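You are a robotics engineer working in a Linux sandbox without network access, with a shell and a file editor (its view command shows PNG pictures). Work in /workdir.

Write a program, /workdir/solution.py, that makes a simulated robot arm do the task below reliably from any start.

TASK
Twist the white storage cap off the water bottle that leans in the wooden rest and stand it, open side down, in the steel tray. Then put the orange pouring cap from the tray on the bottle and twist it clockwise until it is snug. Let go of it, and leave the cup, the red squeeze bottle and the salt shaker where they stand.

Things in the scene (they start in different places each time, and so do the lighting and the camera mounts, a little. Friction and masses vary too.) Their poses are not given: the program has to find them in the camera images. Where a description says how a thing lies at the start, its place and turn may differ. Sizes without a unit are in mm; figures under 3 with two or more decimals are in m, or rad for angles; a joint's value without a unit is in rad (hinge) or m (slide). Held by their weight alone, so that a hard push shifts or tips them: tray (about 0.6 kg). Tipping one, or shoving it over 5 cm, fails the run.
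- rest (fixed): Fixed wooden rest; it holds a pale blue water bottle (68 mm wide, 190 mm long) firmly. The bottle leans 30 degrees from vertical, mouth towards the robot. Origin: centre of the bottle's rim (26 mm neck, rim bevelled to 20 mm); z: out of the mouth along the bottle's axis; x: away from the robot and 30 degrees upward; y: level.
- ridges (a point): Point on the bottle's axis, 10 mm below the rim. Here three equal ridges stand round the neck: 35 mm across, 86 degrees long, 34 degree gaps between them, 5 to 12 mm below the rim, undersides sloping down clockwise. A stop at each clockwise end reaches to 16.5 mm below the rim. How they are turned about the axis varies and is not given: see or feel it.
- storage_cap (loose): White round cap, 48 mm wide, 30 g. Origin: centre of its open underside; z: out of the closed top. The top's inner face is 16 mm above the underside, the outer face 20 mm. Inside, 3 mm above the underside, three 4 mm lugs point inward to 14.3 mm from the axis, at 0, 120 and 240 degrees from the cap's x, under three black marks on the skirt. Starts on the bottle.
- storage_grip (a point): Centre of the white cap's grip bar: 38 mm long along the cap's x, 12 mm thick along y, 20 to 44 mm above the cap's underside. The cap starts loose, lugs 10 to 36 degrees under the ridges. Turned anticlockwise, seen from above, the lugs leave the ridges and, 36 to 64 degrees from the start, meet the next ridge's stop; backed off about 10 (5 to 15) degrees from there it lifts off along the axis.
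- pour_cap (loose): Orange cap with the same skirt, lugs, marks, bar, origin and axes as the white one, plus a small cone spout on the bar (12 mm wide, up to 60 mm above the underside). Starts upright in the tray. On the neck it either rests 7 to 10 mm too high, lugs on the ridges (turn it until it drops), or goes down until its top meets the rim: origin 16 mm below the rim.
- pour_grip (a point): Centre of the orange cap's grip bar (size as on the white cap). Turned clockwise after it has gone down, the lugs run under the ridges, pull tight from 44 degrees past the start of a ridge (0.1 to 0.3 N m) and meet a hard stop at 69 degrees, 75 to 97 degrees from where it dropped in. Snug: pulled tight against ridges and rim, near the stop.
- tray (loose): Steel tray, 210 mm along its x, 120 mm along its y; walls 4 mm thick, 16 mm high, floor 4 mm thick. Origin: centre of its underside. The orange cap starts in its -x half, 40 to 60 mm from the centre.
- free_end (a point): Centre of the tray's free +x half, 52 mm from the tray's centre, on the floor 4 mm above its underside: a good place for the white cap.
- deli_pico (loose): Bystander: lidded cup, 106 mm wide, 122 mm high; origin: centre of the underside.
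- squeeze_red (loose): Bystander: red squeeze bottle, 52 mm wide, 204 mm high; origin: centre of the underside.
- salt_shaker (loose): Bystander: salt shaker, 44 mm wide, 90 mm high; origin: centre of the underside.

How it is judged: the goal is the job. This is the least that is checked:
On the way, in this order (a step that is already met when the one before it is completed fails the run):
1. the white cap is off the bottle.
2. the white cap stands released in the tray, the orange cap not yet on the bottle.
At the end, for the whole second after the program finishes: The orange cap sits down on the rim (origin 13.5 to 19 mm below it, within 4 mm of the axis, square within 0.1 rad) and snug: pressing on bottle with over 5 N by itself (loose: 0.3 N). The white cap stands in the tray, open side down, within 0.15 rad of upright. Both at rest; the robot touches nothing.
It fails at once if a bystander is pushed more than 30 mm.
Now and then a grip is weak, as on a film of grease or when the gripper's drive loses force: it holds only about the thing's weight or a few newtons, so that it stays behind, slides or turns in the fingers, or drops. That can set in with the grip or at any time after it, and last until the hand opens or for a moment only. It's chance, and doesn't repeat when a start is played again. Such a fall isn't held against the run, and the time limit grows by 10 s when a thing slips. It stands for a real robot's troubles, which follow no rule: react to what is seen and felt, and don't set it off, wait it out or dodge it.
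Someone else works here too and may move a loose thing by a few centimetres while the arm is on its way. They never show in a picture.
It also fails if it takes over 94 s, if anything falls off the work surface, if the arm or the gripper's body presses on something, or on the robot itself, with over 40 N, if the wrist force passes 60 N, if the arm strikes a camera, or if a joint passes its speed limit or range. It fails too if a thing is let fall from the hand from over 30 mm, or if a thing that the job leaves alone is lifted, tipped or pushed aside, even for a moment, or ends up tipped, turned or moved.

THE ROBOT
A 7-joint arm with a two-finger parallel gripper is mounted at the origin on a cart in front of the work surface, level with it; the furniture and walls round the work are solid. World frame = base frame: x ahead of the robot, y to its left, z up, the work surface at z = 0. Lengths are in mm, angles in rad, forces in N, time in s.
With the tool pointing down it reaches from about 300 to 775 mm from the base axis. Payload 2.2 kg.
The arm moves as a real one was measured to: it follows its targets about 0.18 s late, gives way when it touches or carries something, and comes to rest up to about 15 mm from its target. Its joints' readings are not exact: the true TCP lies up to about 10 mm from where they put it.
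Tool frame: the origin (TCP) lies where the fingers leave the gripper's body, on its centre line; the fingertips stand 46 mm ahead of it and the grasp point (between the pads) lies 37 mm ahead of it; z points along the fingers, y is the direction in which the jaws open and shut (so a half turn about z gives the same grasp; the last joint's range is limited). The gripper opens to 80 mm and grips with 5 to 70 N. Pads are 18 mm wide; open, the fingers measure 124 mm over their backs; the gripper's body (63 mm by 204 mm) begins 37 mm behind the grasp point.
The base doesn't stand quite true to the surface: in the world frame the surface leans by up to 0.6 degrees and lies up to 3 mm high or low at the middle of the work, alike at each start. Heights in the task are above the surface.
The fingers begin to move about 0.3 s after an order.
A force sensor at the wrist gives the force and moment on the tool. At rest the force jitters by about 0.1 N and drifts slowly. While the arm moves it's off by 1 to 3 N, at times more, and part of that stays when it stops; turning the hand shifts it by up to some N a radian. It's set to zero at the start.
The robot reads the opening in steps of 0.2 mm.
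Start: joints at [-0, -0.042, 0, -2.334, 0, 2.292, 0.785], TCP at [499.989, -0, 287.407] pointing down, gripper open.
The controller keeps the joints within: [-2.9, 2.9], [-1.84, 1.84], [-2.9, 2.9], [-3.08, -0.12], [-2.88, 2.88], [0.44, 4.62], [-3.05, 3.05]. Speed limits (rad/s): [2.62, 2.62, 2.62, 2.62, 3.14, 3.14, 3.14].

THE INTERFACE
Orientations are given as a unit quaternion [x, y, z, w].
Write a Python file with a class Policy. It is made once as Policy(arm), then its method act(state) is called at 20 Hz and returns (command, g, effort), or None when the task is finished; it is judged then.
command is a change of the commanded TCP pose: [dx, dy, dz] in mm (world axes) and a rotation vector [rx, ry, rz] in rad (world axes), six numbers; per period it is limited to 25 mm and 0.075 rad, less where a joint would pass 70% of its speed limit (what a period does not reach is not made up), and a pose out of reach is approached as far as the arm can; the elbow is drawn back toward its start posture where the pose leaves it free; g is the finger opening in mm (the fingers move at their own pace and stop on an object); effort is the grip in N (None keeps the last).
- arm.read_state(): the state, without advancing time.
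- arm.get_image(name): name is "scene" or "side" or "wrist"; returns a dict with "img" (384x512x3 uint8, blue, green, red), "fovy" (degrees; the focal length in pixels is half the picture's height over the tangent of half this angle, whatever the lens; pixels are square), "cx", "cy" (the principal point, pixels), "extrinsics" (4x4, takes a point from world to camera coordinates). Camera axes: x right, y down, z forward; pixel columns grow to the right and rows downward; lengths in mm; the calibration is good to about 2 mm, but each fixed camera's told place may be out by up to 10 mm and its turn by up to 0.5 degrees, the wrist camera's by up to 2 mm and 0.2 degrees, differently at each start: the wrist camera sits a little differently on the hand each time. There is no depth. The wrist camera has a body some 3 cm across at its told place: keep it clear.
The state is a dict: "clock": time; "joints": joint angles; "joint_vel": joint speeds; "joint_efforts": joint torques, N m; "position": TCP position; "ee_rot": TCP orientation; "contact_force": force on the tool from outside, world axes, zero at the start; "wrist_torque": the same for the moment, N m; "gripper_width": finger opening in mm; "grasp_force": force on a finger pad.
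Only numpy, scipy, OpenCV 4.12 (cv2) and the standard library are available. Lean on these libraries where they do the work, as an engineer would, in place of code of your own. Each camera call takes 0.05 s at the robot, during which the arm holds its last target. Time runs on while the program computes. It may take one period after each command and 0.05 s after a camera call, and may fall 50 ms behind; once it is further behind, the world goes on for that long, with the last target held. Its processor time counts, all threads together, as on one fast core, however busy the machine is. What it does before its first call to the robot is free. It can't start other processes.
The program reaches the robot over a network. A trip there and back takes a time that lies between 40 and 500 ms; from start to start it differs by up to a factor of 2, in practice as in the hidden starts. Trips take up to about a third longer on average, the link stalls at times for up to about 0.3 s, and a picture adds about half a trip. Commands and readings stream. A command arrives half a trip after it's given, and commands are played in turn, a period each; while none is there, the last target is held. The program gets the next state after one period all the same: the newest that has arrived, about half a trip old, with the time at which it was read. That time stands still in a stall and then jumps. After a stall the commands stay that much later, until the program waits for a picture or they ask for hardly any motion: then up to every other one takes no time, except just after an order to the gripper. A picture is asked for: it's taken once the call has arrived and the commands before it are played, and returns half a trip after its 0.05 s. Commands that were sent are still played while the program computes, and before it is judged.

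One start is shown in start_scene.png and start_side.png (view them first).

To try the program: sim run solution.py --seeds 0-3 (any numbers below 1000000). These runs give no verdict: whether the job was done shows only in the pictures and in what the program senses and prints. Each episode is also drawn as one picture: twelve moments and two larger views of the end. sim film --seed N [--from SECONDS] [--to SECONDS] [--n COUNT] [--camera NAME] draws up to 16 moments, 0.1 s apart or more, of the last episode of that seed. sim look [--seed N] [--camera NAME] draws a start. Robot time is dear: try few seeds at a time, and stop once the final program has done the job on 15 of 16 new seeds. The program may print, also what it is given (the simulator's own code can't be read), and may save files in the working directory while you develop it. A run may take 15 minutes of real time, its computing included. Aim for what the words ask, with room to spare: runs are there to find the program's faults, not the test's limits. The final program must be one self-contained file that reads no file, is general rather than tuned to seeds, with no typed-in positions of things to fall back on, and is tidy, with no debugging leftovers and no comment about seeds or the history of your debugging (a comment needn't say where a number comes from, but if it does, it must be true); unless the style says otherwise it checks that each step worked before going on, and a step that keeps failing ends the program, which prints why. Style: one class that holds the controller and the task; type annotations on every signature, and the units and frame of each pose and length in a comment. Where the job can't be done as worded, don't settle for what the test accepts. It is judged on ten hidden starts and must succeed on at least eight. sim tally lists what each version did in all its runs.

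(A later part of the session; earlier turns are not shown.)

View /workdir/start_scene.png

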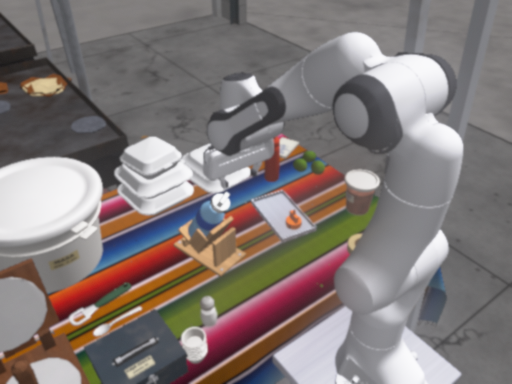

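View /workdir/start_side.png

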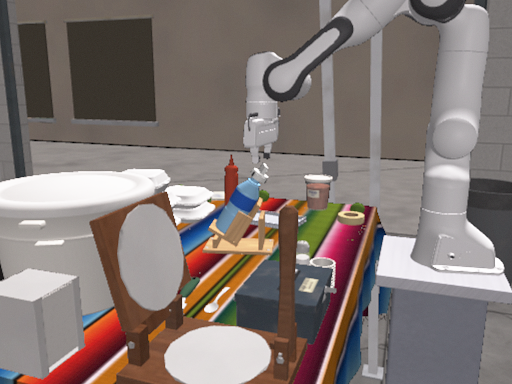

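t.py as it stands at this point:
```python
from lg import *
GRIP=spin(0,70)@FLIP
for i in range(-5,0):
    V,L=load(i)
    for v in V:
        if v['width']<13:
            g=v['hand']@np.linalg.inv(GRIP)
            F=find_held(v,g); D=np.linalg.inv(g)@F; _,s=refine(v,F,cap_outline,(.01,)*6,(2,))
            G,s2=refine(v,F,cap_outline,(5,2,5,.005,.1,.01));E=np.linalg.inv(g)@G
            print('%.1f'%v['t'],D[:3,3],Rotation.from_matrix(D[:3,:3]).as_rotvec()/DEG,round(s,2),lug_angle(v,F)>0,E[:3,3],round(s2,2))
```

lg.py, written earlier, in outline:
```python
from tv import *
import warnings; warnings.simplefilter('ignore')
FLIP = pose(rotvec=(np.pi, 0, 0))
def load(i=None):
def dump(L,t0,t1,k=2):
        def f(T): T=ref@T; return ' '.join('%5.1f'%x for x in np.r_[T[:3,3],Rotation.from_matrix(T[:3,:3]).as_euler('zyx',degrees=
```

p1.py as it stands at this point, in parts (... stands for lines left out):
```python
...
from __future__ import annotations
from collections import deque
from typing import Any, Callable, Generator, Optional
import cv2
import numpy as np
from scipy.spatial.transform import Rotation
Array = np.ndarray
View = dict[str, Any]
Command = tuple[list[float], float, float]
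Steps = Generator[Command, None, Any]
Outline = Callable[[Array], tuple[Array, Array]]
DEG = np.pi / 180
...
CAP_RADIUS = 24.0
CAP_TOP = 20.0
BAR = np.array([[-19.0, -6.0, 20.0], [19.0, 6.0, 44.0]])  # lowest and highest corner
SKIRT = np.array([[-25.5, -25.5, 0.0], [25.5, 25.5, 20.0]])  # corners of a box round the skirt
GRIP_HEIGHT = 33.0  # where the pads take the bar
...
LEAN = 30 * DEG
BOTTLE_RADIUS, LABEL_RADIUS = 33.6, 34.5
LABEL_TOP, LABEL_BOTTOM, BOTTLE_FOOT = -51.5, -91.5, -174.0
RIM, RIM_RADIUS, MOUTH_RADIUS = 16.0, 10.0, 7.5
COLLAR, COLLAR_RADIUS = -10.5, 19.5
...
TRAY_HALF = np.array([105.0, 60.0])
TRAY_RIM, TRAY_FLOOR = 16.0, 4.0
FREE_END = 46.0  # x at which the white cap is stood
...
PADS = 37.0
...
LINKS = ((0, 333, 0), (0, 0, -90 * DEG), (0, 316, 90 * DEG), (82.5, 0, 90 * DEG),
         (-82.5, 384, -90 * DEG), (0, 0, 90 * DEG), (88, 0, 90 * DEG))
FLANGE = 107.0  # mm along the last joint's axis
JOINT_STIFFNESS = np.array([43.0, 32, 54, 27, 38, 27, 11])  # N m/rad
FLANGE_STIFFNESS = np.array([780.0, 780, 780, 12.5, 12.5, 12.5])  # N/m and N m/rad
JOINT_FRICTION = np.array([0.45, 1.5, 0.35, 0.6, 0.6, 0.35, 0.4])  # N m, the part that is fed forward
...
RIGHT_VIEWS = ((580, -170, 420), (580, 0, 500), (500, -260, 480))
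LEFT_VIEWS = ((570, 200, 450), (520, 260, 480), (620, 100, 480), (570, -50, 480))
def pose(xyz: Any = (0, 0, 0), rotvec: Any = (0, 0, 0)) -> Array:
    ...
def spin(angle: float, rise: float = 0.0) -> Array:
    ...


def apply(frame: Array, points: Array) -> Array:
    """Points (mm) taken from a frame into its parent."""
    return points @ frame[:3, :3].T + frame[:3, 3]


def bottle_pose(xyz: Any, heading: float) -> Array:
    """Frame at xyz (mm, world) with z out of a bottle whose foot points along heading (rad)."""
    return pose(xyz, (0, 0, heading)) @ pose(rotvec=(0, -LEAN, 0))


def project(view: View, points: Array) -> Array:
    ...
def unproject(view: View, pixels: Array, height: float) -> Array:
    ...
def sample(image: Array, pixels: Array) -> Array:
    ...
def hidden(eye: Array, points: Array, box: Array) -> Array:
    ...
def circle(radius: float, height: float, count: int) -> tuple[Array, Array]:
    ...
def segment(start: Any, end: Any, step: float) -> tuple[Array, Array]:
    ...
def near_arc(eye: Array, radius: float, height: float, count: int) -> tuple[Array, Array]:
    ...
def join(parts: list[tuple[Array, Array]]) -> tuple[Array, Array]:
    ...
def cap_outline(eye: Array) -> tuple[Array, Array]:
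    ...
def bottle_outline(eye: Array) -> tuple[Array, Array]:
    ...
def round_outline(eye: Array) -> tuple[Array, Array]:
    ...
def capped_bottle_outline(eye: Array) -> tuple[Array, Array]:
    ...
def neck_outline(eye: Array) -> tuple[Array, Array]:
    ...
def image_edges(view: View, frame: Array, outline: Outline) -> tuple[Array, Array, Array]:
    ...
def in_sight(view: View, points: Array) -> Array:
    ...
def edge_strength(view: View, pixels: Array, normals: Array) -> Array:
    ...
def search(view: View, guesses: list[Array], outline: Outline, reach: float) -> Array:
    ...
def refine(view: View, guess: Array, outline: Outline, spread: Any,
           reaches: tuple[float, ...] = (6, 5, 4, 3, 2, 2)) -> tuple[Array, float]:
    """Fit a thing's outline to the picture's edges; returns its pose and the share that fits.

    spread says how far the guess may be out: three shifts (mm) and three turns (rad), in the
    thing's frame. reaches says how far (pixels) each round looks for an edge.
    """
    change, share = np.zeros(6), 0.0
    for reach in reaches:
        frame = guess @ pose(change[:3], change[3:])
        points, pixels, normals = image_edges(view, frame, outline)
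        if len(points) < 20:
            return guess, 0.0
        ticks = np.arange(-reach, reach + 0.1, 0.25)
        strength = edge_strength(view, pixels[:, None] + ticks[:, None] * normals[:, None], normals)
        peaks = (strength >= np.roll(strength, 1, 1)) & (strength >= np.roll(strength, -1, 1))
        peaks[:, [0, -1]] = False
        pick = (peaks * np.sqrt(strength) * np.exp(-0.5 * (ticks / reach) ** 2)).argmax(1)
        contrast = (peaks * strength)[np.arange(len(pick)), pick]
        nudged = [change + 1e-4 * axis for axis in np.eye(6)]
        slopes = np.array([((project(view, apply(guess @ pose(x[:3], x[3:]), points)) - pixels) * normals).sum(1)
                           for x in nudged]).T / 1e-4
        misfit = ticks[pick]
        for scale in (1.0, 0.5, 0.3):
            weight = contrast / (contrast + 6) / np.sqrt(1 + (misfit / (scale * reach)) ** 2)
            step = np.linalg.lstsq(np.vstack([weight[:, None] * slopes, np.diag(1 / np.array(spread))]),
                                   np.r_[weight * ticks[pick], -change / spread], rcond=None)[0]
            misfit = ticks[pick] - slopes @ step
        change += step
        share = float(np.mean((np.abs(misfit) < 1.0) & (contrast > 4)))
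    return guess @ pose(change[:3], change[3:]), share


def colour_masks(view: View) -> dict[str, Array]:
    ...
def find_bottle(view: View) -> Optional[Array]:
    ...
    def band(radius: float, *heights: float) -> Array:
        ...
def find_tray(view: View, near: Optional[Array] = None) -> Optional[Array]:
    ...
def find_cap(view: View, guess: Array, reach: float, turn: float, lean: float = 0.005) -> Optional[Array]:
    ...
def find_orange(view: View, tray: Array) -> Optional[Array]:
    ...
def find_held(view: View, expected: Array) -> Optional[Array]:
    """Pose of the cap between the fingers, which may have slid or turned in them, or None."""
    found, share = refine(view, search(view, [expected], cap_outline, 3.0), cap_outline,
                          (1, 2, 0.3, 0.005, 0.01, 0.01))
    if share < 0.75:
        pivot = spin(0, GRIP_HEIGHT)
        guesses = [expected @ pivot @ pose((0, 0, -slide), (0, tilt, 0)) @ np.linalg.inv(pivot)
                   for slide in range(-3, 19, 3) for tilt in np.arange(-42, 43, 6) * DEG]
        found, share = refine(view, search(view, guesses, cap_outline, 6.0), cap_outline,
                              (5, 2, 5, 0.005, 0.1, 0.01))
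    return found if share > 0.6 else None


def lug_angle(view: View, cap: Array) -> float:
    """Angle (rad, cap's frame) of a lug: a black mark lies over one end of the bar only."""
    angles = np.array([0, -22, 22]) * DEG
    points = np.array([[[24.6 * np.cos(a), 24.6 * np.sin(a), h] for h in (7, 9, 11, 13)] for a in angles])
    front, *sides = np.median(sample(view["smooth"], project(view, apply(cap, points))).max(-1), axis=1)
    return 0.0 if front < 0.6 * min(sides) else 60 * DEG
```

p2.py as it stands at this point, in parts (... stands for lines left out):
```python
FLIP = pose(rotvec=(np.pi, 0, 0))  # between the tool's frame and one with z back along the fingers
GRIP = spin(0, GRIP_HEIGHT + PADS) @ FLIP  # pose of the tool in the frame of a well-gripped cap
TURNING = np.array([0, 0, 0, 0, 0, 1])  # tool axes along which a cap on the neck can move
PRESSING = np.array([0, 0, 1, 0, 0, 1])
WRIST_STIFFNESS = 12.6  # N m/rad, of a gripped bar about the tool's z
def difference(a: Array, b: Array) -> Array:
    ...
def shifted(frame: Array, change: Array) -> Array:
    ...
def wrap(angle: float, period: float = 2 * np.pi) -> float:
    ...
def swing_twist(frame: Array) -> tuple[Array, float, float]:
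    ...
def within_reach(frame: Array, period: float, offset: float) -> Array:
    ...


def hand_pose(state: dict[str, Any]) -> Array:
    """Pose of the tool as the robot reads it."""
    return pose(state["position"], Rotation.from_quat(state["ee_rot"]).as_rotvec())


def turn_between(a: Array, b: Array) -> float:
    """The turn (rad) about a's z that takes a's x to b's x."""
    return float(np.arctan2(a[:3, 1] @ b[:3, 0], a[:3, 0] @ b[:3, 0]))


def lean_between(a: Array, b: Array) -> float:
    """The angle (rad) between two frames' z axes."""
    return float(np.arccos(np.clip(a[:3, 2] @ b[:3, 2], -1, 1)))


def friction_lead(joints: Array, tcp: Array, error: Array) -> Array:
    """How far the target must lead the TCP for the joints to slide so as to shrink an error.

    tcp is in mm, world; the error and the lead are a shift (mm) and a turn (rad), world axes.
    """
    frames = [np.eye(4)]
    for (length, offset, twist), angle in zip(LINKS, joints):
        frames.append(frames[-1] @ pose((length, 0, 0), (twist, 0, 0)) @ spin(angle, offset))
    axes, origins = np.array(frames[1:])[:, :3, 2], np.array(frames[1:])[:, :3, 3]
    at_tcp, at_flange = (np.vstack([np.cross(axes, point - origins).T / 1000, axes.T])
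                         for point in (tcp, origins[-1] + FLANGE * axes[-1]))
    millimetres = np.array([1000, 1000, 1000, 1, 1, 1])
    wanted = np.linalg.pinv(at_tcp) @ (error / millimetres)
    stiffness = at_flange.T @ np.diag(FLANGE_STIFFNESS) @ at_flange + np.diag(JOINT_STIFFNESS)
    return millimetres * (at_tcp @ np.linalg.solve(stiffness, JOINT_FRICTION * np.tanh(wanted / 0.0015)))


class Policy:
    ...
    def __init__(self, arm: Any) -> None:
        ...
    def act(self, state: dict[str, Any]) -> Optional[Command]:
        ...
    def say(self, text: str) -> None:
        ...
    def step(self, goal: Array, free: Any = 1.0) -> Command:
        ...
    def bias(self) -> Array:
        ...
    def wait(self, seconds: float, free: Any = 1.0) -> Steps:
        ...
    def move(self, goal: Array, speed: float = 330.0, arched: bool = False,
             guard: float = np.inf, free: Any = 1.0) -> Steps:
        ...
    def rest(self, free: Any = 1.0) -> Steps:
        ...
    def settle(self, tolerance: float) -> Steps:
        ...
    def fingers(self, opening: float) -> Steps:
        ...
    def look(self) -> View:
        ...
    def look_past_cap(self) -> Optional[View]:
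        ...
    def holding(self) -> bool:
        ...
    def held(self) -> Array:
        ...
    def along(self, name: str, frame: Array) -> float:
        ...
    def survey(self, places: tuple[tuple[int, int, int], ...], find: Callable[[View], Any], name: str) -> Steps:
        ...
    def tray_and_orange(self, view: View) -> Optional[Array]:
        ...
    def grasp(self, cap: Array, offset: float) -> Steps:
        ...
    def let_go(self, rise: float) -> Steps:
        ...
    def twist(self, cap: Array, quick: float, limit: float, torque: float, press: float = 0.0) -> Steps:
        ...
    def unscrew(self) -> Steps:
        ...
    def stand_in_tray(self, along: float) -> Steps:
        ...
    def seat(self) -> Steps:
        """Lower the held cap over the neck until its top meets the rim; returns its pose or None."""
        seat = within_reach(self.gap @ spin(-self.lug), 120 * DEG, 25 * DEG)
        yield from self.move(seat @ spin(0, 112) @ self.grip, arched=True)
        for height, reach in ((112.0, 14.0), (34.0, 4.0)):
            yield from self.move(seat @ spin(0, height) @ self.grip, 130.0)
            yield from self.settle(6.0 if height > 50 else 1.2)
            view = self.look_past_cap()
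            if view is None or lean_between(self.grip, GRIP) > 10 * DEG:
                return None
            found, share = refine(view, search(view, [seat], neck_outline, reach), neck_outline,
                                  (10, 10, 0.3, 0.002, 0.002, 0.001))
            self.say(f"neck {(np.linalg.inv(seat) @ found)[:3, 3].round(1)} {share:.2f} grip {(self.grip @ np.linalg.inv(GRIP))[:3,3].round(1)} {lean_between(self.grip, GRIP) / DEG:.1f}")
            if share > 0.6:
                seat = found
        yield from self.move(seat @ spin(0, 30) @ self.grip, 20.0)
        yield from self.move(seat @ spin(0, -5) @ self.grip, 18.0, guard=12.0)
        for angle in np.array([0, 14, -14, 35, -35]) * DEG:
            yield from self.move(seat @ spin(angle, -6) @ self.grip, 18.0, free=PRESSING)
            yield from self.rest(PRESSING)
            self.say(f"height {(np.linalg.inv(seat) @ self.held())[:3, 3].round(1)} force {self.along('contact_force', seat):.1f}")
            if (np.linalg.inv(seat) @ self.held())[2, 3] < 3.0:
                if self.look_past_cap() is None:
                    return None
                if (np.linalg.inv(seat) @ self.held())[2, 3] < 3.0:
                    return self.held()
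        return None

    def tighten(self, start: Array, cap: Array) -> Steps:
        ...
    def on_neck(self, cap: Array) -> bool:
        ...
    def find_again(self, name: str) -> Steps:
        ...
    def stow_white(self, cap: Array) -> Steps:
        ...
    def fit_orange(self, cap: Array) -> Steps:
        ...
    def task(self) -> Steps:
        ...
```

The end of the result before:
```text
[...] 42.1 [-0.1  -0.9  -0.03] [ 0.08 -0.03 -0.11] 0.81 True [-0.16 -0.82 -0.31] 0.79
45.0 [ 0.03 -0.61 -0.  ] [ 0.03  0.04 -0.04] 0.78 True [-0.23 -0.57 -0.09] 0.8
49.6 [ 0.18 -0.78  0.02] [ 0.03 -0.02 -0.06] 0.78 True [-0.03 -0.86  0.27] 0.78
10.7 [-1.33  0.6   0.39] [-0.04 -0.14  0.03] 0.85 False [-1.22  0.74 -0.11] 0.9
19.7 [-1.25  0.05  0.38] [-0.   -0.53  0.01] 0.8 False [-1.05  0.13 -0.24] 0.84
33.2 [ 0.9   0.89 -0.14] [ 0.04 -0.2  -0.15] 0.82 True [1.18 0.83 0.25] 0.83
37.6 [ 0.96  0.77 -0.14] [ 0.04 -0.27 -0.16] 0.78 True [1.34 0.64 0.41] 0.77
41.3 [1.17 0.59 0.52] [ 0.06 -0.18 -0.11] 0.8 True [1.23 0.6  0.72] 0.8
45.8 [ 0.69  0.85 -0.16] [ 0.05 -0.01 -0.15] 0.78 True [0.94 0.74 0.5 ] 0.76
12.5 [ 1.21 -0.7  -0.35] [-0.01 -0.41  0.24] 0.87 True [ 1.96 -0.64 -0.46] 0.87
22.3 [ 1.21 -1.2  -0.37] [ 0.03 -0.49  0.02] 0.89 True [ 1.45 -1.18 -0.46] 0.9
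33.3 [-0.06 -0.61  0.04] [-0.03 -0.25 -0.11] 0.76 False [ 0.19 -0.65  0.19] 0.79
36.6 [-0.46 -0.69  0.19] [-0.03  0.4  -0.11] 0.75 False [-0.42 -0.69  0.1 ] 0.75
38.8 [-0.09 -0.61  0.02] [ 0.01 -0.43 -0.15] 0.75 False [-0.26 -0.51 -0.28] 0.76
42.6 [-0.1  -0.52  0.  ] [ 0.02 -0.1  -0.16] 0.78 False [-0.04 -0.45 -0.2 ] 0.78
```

```bash
cd /workdir; python3 - <<'E'
s=open('p1.py').read()
s=s.replace('''        share = float(np.mean((np.abs(misfit) < 1.0) & (contrast > 4)))
''','''        half_mm = 0.5 * view["focal"] / apply(view["extrinsics"] @ frame, points)[:, 2]  # pixels
        share = float(np.mean((np.abs(misfit) < np.maximum(1.0, half_mm)) & (contrast > 4)))
''')
a=s.index("    found, share = refine(view, search(view, [expected]"); b=s.index("def lug_angle")
s=s[:a]+'''    loose, firm = (5, 2, 5, 0.005, 0.1, 0.01), (1, 2, 0.3, 0.005, 0.01, 0.01)
    guess = search(view, [expected], cap_outline, 3.0)
    found, share = refine(view, guess, cap_outline, loose)
    if share < 0.8:
        pivot = spin(0, GRIP_HEIGHT)
        guesses = [expected @ pivot @ pose((0, 0, -slide), (0, tilt, 0)) @ np.linalg.inv(pivot)
                   for slide in range(-3, 19, 3) for tilt in np.arange(-42, 43, 6) * DEG]
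        found, share = max((found, share), refine(view, search(view, guesses, cap_outline, 6.0), cap_outline, loose),
                           key=lambda fit: fit[1])
    if share < 0.65:
        return None
    if lean_between(found, expected) < 3 * DEG and abs(apply(np.linalg.inv(expected), found[:3, 3])[2]) < 1.8:
        return refine(view, guess, cap_outline, firm)[0]  # it has not slipped
    return found


'''+s[b:]
t=open('p2.py').read()
a=t.index("def turn_between"); b=t.index("def friction_lead")
s=s.replace("def bottle_pose",t[a:b]+"def bottle_pose"); t=t[:a]+t[b:]
t=t.replace("[2, 3] < 3.0","[2, 3] < 4.0")
open('p1.py','w').write(s);open('p2.py','w').write(t)
E
python3 t.py | awk '{print}' | cut -c1-70 | head -30; cat p1.py p2.py devtail.py > dev.py; sim run dev.py --seeds 5-12 | grep -v drawn
```

```text
10.1 [-0.93 -1.45  0.12] [ 0.11 -0.07  0.02] 0.88 False [-1.42 -1.19 -
20.5 [-0.82 -1.52  0.13] [ 0.17 -0.31 -0.04] 0.85 False [-0.71 -1.18 -
32.3 [-0.23 -1.33  0.19] [-0.01 -0.22 -0.2 ] 0.85 False [ 0.16 -1.34  
36.5 [-0.19 -1.24  0.03] [ 0.03 -0.44 -0.17] 0.89 False [ 0.23 -1.21  
38.6 [ 0.17 -1.38  0.07] [ 0.01 -0.53 -0.22] 0.86 False [ 0.52 -1.35  
42.2 [-0.04 -1.27  0.06] [-0.02 -0.41 -0.17] 0.83 False [ 0.47 -1.27  
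10.9 [ 0.82 -0.92 -0.35] [-0.05 -0.08 -0.11] 0.91 False [ 0.74 -0.86 -
20.4 [ 0.94 -0.92 -0.4 ] [ 0.02 -0.25  0.  ] 0.91 False [ 0.69 -0.74 -
32.2 [-0.24 -0.75  0.2 ] [-0.04 -0.13 -0.17] 0.89 False [-0.07 -0.75  
35.7 [-0.67 -0.87  0.22] [-0.04 -0.2  -0.09] 0.79 False [-0.97 -0.96  
38.6 [-0.23 -0.82  0.03] [-0.03 -0.17 -0.11] 0.83 False [ 0.07 -0.86  
42.6 [-0.27 -0.64  0.04] [-0.03 -0.13 -0.12] 0.86 False [-0.01 -0.74  
13.8 [-0.56 -1.04  0.18] [-0.01 -0.17  0.03] 0.97 True [-0.68 -0.68 -0
24.4 [-0.76 -1.41  0.13] [ 0.12 -0.41 -0.13] 0.92 True [-0.36 -1.22 -0
38.6 [ 0.25 -0.78  0.02] [ 0.03  0.   -0.1 ] 0.89 True [ 0.26 -0.8   0
42.1 [-0.1  -0.9  -0.03] [ 0.08 -0.03 -0.11] 0.87 True [-0.16 -0.82 -0
45.0 [ 0.03 -0.61 -0.  ] [ 0.03  0.04 -0.04] 0.85 True [-0.23 -0.57 -0
49.6 [ 0.18 -0.78  0.02] [ 0.03 -0.02 -0.06] 0.86 True [-0.03 -0.86  0
10.7 [-1.33  0.6   0.39] [-0.04 -0.14  0.03] 0.97 False [-1.22  0.74 -
19.7 [-1.25  0.05  0.38] [-0.   -0.53  0.01] 0.92 False [-1.05  0.13 -
33.2 [ 0.9   0.89 -0.14] [ 0.04 -0.2  -0.15] 0.88 True [1.18 0.83 0.25
37.6 [ 0.96  0.77 -0.14] [ 0.04 -0.27 -0.16] 0.86 True [1.34 0.64 0.41
41.3 [ 0.82  0.79 -0.16] [ 0.04 -0.1  -0.17] 0.82 True [1.19 0.66 0.44
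45.8 [ 0.69  0.85 -0.16] [ 0.05 -0.01 -0.15] 0.85 True [0.94 0.74 0.5 
12.5 [ 1.21 -0.7  -0.35] [-0.01 -0.41  0.24] 0.9 True [ 1.96 -0.64 -0.
22.3 [ 1.21 -1.2  -0.37] [ 0.03 -0.49  0.02] 0.93 True [ 1.45 -1.18 -0
33.3 [-0.06 -0.61  0.04] [-0.03 -0.25 -0.11] 0.84 False [ 0.19 -0.65  
36.6 [-0.3  -0.65  0.02] [-0.01 -0.14 -0.12] 0.79 False [-0.45 -0.7   
38.8 [-0.23 -0.59  0.  ] [ 0.02 -0.12 -0.15] 0.83 False [-0.13 -0.54 -
42.6 [-0.1  -0.52  0.  ] [ 0.02 -0.1  -0.16] 0.84 False [-0.04 -0.45 -
seed 5: ran (57.68 s, 0.8 s of it while the program computed)
  peaks (forces smoothed over 0.04 s; joint_speed as a share of its limit): {'wrist_N': 10.52, 'joint_speed': 0.38}
  printed:
    log 215798_25
      5.2 s  orange [ 473. -130.    3.] white [532. 159. 207.]
     18.4 s  white cap met the stop after 57 degrees
     24.5 s  tray shift 9.9
     30.3 s  white cap stands in the tray [47. -1.  7.] 0.011
     42.4 s  neck [-0.9 -1.3  0.5] 1.00 grip [-2.2  1.  -0.8] 0.5
     44.4 s  neck [ 1.1  1.1 -0.3] 1.00 grip [-2.   0.9 -0.8] 0.4
     48.8 s  height [-0.2 -0.8  0.2] force 4.1
     53.1 s  orange stop 86.75271534293725
     56.0 s  orange cap turned 86 degrees, -0.2 mm above where it dropped in
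     56.0 s  done
seed 6: ran (51.53 s, 0.58 s of it while the program computed)
  peaks (forces smoothed over 0.04 s; joint_speed as a share of its limit): {'wrist_N': 11.65, 'joint_speed': 0.58}
  printed:
    log 215798_79
      5.0 s  orange [480. -98.   5.] white [516. 176. 205.]
     14.6 s  white cap met the stop after 40 degrees
     20.5 s  tray shift 11.0
     26.3 s  white cap stands in the tray [47. -2.  8.] 0.012
     35.7 s  neck [-1.  -5.8  0.4] 0.89 grip [-0.6  1.3 -0.5] 0.4
     38.7 s  neck [ 0.4  1.7 -0.3] 1.00 grip [-0.2  1.2 -0.7] 0.5
     42.8 s  height [-0.8 -0.3 -0.6] force 3.7
     47.3 s  orange stop 84.48710943703708
     49.9 s  orange cap turned 86 degrees, 0.3 mm above where it dropped in
     49.9 s  done
seed 7: ran (52.12 s, 0.65 s of it while the program computed)
  peaks (forces smoothed over 0.04 s; joint_speed as a share of its limit): {'wrist_N': 10.82, 'joint_speed': 0.43}
  printed:
    log 215798_36
      4.7 s  orange [ 441. -123.    8.] white [488. 230. 202.]
     15.0 s  white cap met the stop after 56 degrees
     21.1 s  tray shift 6.1
     27.1 s  white cap stands in the tray [48. -2.  8.] 0.008
     38.1 s  neck [-3.3 -1.   1.3] 1.00 grip [-1.1 -0.7 -0.3] 0.3
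     40.0 s  neck [ 1.4  0.8 -0.3] 1.00 grip [-1.1 -0.3 -0.4] 0.3
     43.9 s  height [-0.5 -0.4 -1. ] force 3.1
     48.3 s  orange stop 86.31726330774801
     50.6 s  orange cap turned 85 degrees, -0.4 mm above where it dropped in
     50.6 s  done
seed 8: ran (52.38 s, 0.57 s of it while the program computed)
  peaks (forces smoothed over 0.04 s; joint_speed as a share of its limit): {'wrist_N': 10.57, 'joint_speed': 0.53}
  printed:
    log 215798_35
      4.8 s  orange [ 509. -243.    8.] white [523. 228. 204.]
     15.5 s  white cap met the stop after 54 degrees
     22.5 s  tray shift 2.4
     28.3 s  white cap stands in the tray [47. -2.  8.] 0.021
     37.6 s  neck [-3.4 -4.3  1.2] 0.99 grip [-1.4 -0.1  0.3] 0.1
     39.6 s  neck [ 1.1  1.2 -0.3] 1.00 grip [-0.8 -0.3  0.1] 0.0
     43.5 s  height [-0.9 -0.5 -1.1] force 3.2
     48.1 s  orange stop 86.4478084643029
     50.7 s  orange cap turned 86 degrees, -0.1 mm above where it dropped in
     50.7 s  done
seed 9: ran (52.67 s, 0.72 s of it while the program computed)
  peaks (forces smoothed over 0.04 s; joint_speed as a share of its limit): {'wrist_N': 12.13, 'joint_speed': 0.52}
  printed:
    log 215844_45
      4.8 s  orange [ 407. -154.    6.] white [522. 180. 203.]
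     15.9 s  white cap met the stop after 61 degrees
     21.3 s  tray shift 8.4
     27.1 s  white cap stands in the tray [47. -3.  8.] 0.011
     37.1 s  neck [ 2.8 -3.8 -0.8] 0.76 grip [-0.6  0.9  0.4] 0.0
     40.8 s  neck [-0.3  1.1  0. ] 1.00 grip [-0.1  1.5  0.2] 0.1
     44.7 s  height [-1.3 -0.6  0.8] force 6.4
     48.8 s  orange stop 85.53377232237695
     51.1 s  orange cap turned 86 degrees, 0.2 mm above where it dropped in
     51.1 s  done
seed 10: ran (55.13 s, 0.68 s of it while the program computed)
  peaks (forces smoothed over 0.04 s; joint_speed as a share of its limit): {'wrist_N': 5.76, 'joint_speed': 0.5}
  printed:
    log 215847_72
      5.2 s  orange [ 454. -193.    6.] white [528.  84. 203.]
     16.9 s  white cap met the stop after 55 degrees
     22.3 s  tray shift 6.7
     28.5 s  white cap stands in the tray [48. -0.  6.] 0.017
     39.1 s  neck [ 0.7 -4.9 -0.4] 0.95 grip [-0.3 -0.3 -0.6] 0.1
     42.3 s  neck [-0.9  1.   0.3] 1.00 grip [ 0.6 -0.4  1.3] 1.4
     46.1 s  height [-1.4 -2.2  0.3] force 4.9
     50.6 s  orange stop 85.70145060253031
     53.3 s  orange cap turned 86 degrees, -0.6 mm above where it dropped in
     53.3 s  done
seed 11: ran (53.83 s, 0.78 s of it while the program computed)
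  peaks (forces smoothed over 0.04 s; joint_speed as a share of its limit): {'wrist_N': 10.34, 'joint_speed': 0.33}
  printed:
    log 215850_29
      5.1 s  orange [ 434. -242.    8.] white [476. 192. 203.]
     16.1 s  white cap met the stop after 51 degrees
     22.4 s  tray shift 7.8
     27.9 s  white cap stands in the tray [45. -1.  6.] 0.021
     37.4 s  neck [-0.8 -3.   0.4] 0.82 grip [-0.3  0.7  0.2] 0.2
     41.2 s  neck [0.5 1.2 0. ] 0.71 grip [0.2 0.6 0. ] 0.2
     45.2 s  height [-1.2 -0.2 -1.3] force 7.4
     49.7 s  orange stop 86.83486781697712
     52.2 s  orange cap turned 86 degrees, -0.1 mm above where it dropped in
     52.2 s  done
seed 12: ran (56.45 s, 0.52 s of it while the program computed)
  peaks (forces smoothed over 0.04 s; joint_speed as a share of its limit): {'wrist_N': 6.19, 'joint_speed': 0.38}
  printed:
    log 215855_23
      4.9 s  orange [ 429. -221.    6.] white [479. 207. 205.]
     16.2 s  white cap met the stop after 50 degrees
     22.1 s  tray shift 5.4
     27.9 s  white cap stands in the tray [49. -1.  9.] 0.015
     40.3 s  neck [-3.1 -1.9  1.3] 0.98 grip [ 1.1  1.2 -3. ] 0.2
     44.1 s  neck [ 1.2  1.5 -0.3] 1.00 grip [-0.2  0.4 -1.1] 0.4
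     47.7 s  height [-0.8 -0.3  1. ] force 5.3
     52.3 s  orange stop 86.44410789308743
     54.8 s  orange cap turned 86 degrees, -1.0 mm above where it dropped in
     54.8 s  done
8 run
```

```bash
cd /workdir; cat > sm.py <<'E'
from lg import *
for f in sorted(glob.glob('d/r*'))[-int(sys.argv[1]):]:
    V,L=load(f[3:-4])
    hold=[l[0] for l in L if l[4]==0 and l[0]['gripper_width']<14]
    g=np.array([s['grasp_force'] for s in hold]); q=np.array([l[0]['joints'] for l in L])
    print(f[3:-4],len(V),'lowF',(g<45).sum(),[round(s['clock'],1) for s in hold if s['grasp_force']<45][:8],'w',min(s['gripper_width'] for s in hold).__round__(1),'q5',q[:,4].min().round(2),q[:,4].max().round(2),'q6',q[:,5].max().round(2),'q7',q[:,6].min().round(2),q[:,6].max().round(2),'q4',q[:,3].min().round(2))
E
python3 sm.py 13; python3 lg.py 215855_23 >/dev/null
```

View /workdir/pics/a.png

```text
215564_92 14 lowF 2 [10.0, 32.2] w 11.7 q5 -0.94 0.21 q6 2.77 q7 -1.0 2.33 q4 -2.59
215685_15 14 lowF 1 [10.8] w 11.7 q5 -0.78 0.22 q6 3.06 q7 -0.67 2.66 q4 -2.68
215685_17 14 lowF 1 [38.5] w 11.7 q5 -1.02 0.18 q6 2.83 q7 -1.73 1.28 q4 -2.58
215685_77 14 lowF 1 [10.6] w 11.7 q5 -0.42 0.31 q6 3.13 q7 -1.75 1.58 q4 -2.65
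215685_81 14 lowF 1 [33.2] w 11.7 q5 -0.96 0.14 q6 2.9 q7 -0.92 1.88 q4 -2.61
215798_25 14 lowF 0 [] w 11.7 q5 -0.97 0.18 q6 2.89 q7 -1.61 1.14 q4 -2.63
215798_35 14 lowF 5 [11.0, 11.0, 11.0, 11.0, 11.0] w 11.7 q5 -0.73 0.38 q6 3.02 q7 -1.29 2.27 q4 -2.63
215798_36 14 lowF 1 [33.4] w 11.7 q5 -0.97 0.24 q6 2.89 q7 -1.51 2.05 q4 -2.71
215798_79 14 lowF 2 [11.3, 32.4] w 11.7 q5 -0.94 0.13 q6 2.92 q7 -0.55 2.53 q4 -2.67
215844_45 14 lowF 1 [11.1] w 11.7 q5 -0.58 0.28 q6 3.06 q7 -0.72 1.85 q4 -2.73
215847_72 14 lowF 5 [12.2, 12.2, 35.3, 37.2, 37.2] w 11.7 q5 -1.09 0.17 q6 2.99 q7 -1.1 2.72 q4 -2.71
215850_29 14 lowF 12 [13.3, 13.4, 13.4, 13.5, 13.5, 13.6, 13.6, 13.7] w 11.7 q5 -0.99 0.28 q6 2.83 q7 -0.72 2.29 q4 -2.77
215855_23 14 lowF 2 [12.4, 35.3] w 11.7 q5 -0.99 0.3 q6 2.84 q7 -1.98 1.18 q4 -2.78
```

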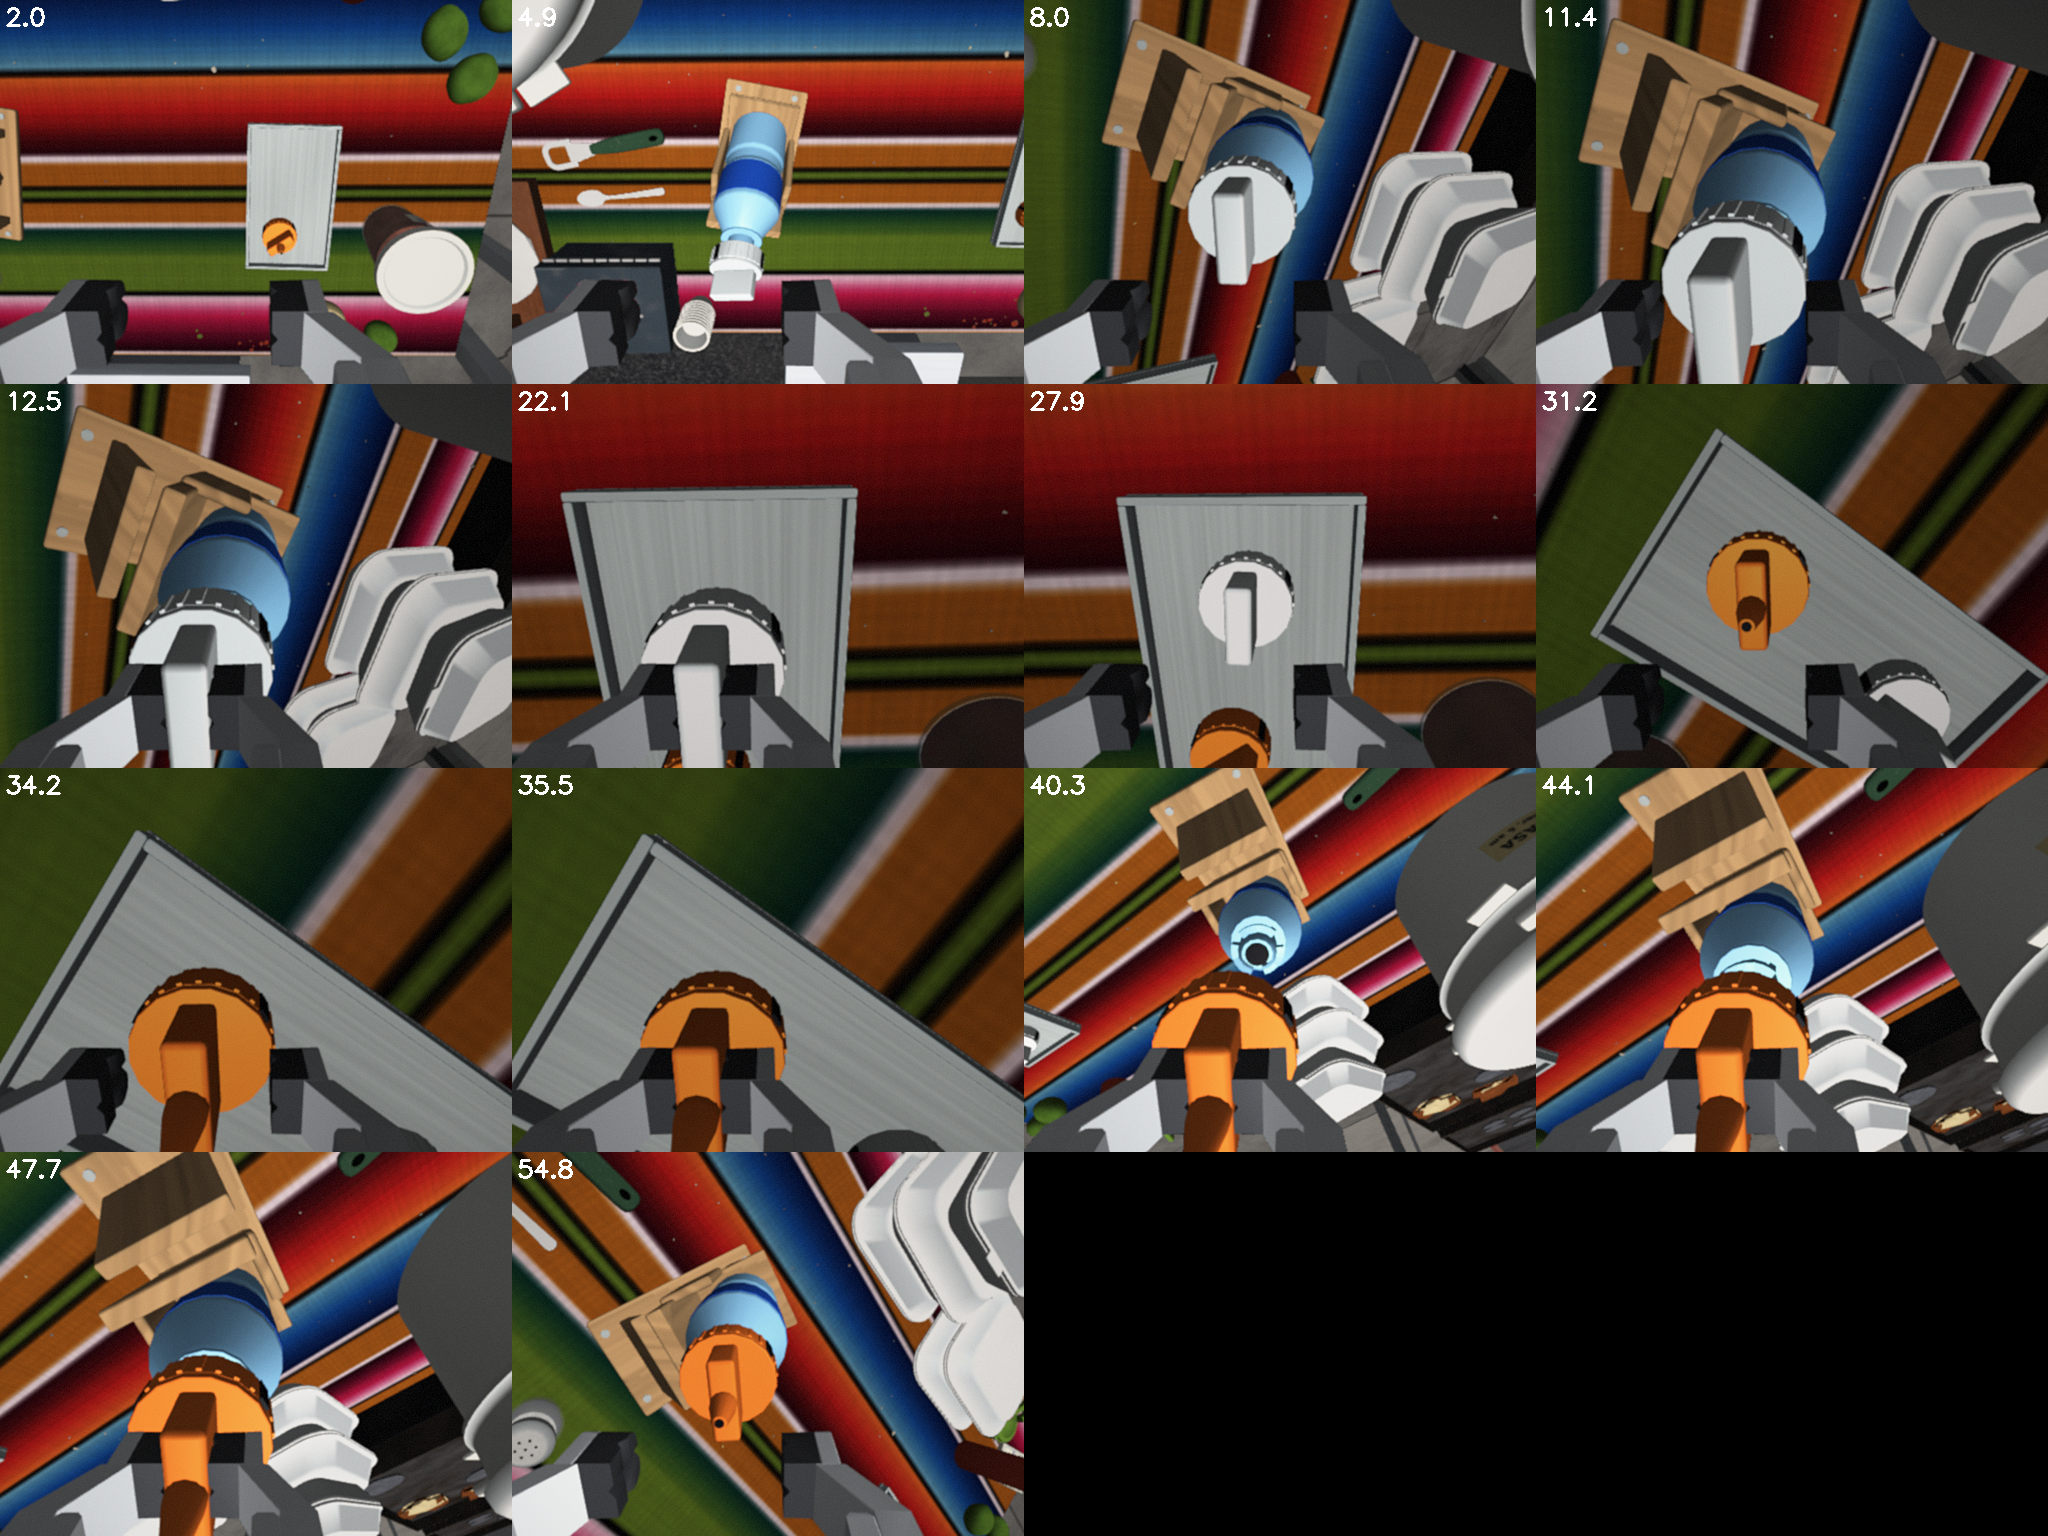

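```bash
cd /workdir; cat > t.py <<'E'
from lg import *
V,L=load('215850_29'); print([(round(l[0]['clock'],2),round(l[0]['grasp_force'],1),round(l[0]['gripper_width'],1)) for l in L if 13<l[0]['clock']<14.2])
V,L=load('215847_72'); print([(round(l[0]['clock'],2),round(l[0]['grasp_force'],1),round(l[0]['gripper_width'],1)) for l in L if 37<l[0]['clock']<37.7])
O=[]
for f in sorted(glob.glob('d/r*'))[-13:]:
    V,L=load(f[3:-4]); v=V[0]
    m=cv2.erode(colour_masks(v)['grey']*(v['img'].min(2)>140),np.ones((9,9))).astype(np.uint8); m[:,:370]=0; m[:200]=0; m[345:]=0
    n,lab,st,c=cv2.connectedComponentsWithStats(m); k=1+st[1:,4].argmax(); cup=unproject(v,c[k][None],122)[0]
    pts=np.array([[x,y,z] for x in(-31,0,31) for y in (-102,-50,0,50,102) for z in (0,-60)]+[[82,34,-32],[82,4,-32]])
    d=1e9
    for l in L:
        P=apply(pose(l[0]['position'],Rotation.from_quat(l[0]['ee_rot']).as_rotvec()),pts); P=P[P[:,2]<135]
        if len(P): d=min(d,np.hypot(*(P[:,:2]-cup[:2]).T).min()-53)
    print(f,cup.round(),round(d),find_tray(v)[:2,3].round(),[ (round(l[0]['clock']),l[3][-20:]) for l in L if l[0]['joints'][6]>2.5][:1]); O.append(v['img'])
tile(O,4)
E
python3 t.py
```

View /workdir/pics/a.png

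```text
[(13.02, 59.9, 11.7), (13.07, 59.9, 11.7), (13.11, 59.9, 11.7), (13.11, 59.9, 11.7), (13.23, 59.9, 11.7), (13.28, 60.0, 11.7), (13.32, 19.0, 11.9), (13.37, 3.5, 11.9), (13.42, 2.2, 11.9), (13.48, 2.0, 11.9), (13.53, 2.0, 11.9), (13.55, 2.0, 11.9), (13.62, 2.0, 11.9), (13.68, 2.0, 11.9), (13.72, 2.0, 11.9), (13.78, 2.0, 11.9), (13.82, 2.0, 11.9), (13.88, 2.0, 11.9), (13.93, 60.0, 11.7), (13.98, 60.0, 11.7), (14.03, 60.0, 11.7), (14.08, 60.0, 11.7), (14.13, 60.0, 11.7), (14.18, 60.0, 11.7)]
[(37.05, 60.0, 11.7), (37.08, 60.0, 11.7), (37.12, 60.0, 11.7), (37.19, 8.0, 11.9), (37.25, 3.1, 11.9), (37.31, 60.0, 11.7), (37.35, 60.0, 11.7), (37.41, 60.0, 11.7), (37.46, 60.0, 11.7), (37.51, 60.0, 11.7), (37.56, 60.0, 11.7), (37.61, 60.0, 11.7), (37.66, 60.0, 11.7)]
d/r215564_92.pkl [ 368. -444.  122.] 118 [ 529. -213.] []
d/r215685_15.pkl [ 378. -417.  122.] 136 [ 559. -141.] [(9, 'tow_white/grasp/move')]
d/r215685_17.pkl [ 418. -396.  122.] 124 [ 568. -138.] []
d/r215685_77.pkl [ 375. -421.  122.] 182 [529. -93.] []
d/r215685_81.pkl [ 405. -380.  122.] 158 [487. -84.] []
d/r215798_25.pkl [ 368. -400.  122.] 142 [ 523. -117.] []
d/r215798_35.pkl [ 426. -435.  122.] 72 [ 565. -249.] []
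d/r215798_36.pkl [ 416. -435.  122.] 167 [ 481. -129.] []
d/r215798_79.pkl [ 431. -405.  122.] 150 [535. -78.] [(9, 'asp/settle/rest/wait')]
d/r215844_45.pkl [ 405. -443.  122.] 155 [ 463. -150.] []
d/r215847_72.pkl [ 375. -393.  122.] 119 [ 511. -183.] [(50, 'orange/tighten/twist')]
d/r215850_29.pkl [ 430. -404.  122.] -3 [ 481. -231.] []
d/r215855_23.pkl [ 434. -380.  122.] 20 [ 481. -237.] []
```

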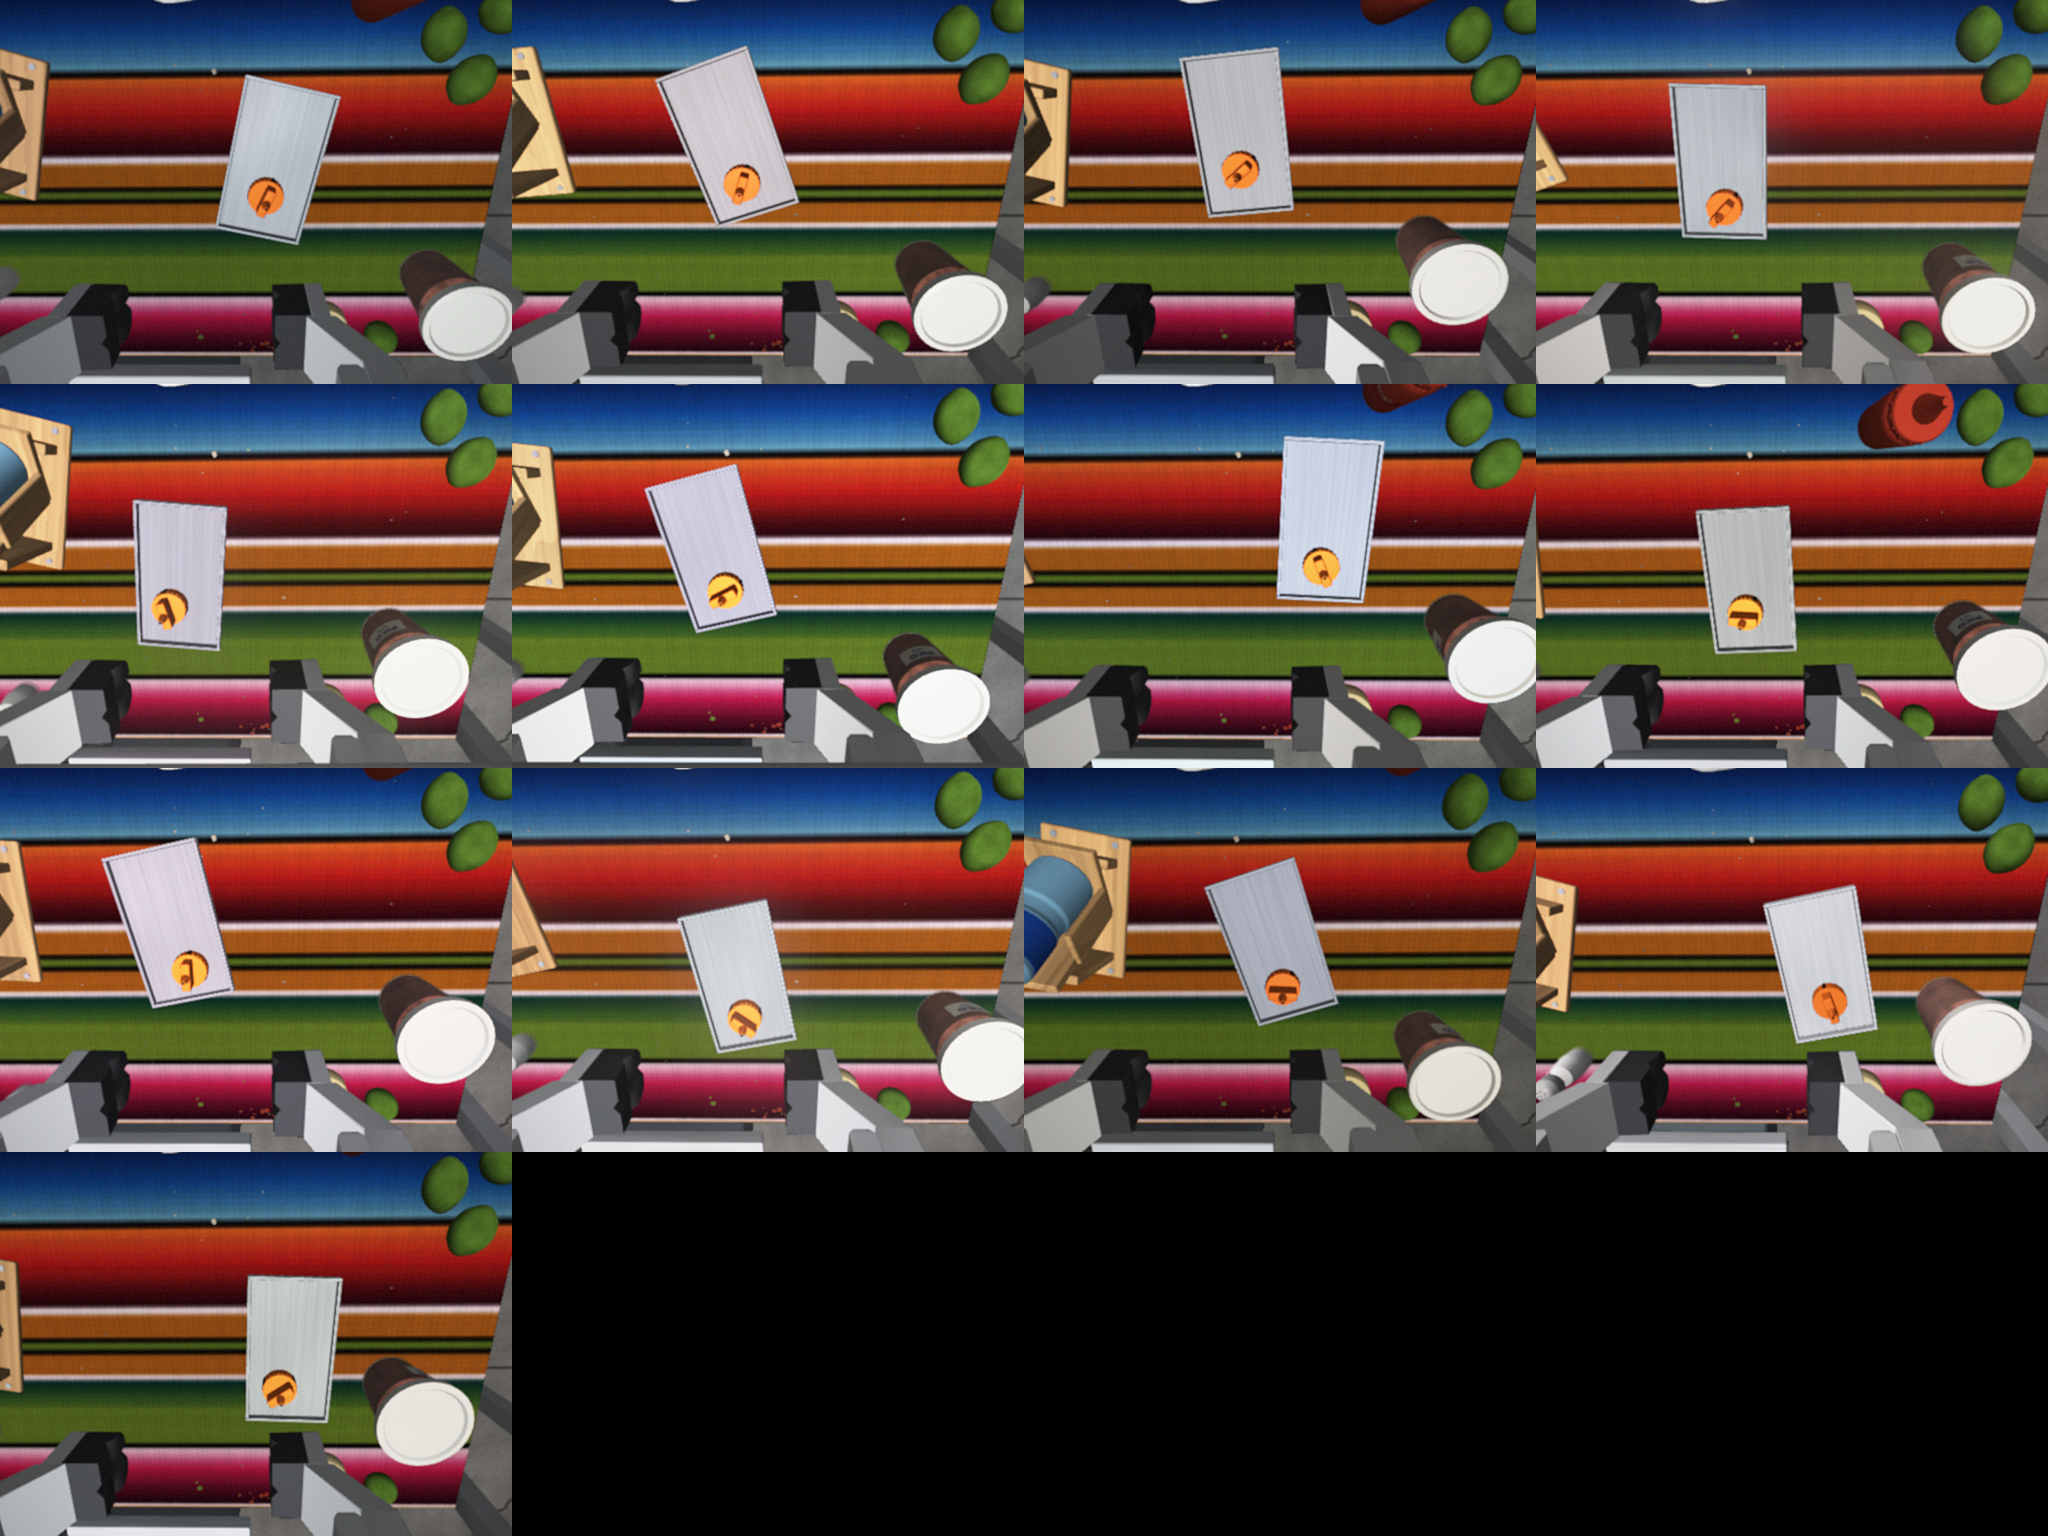

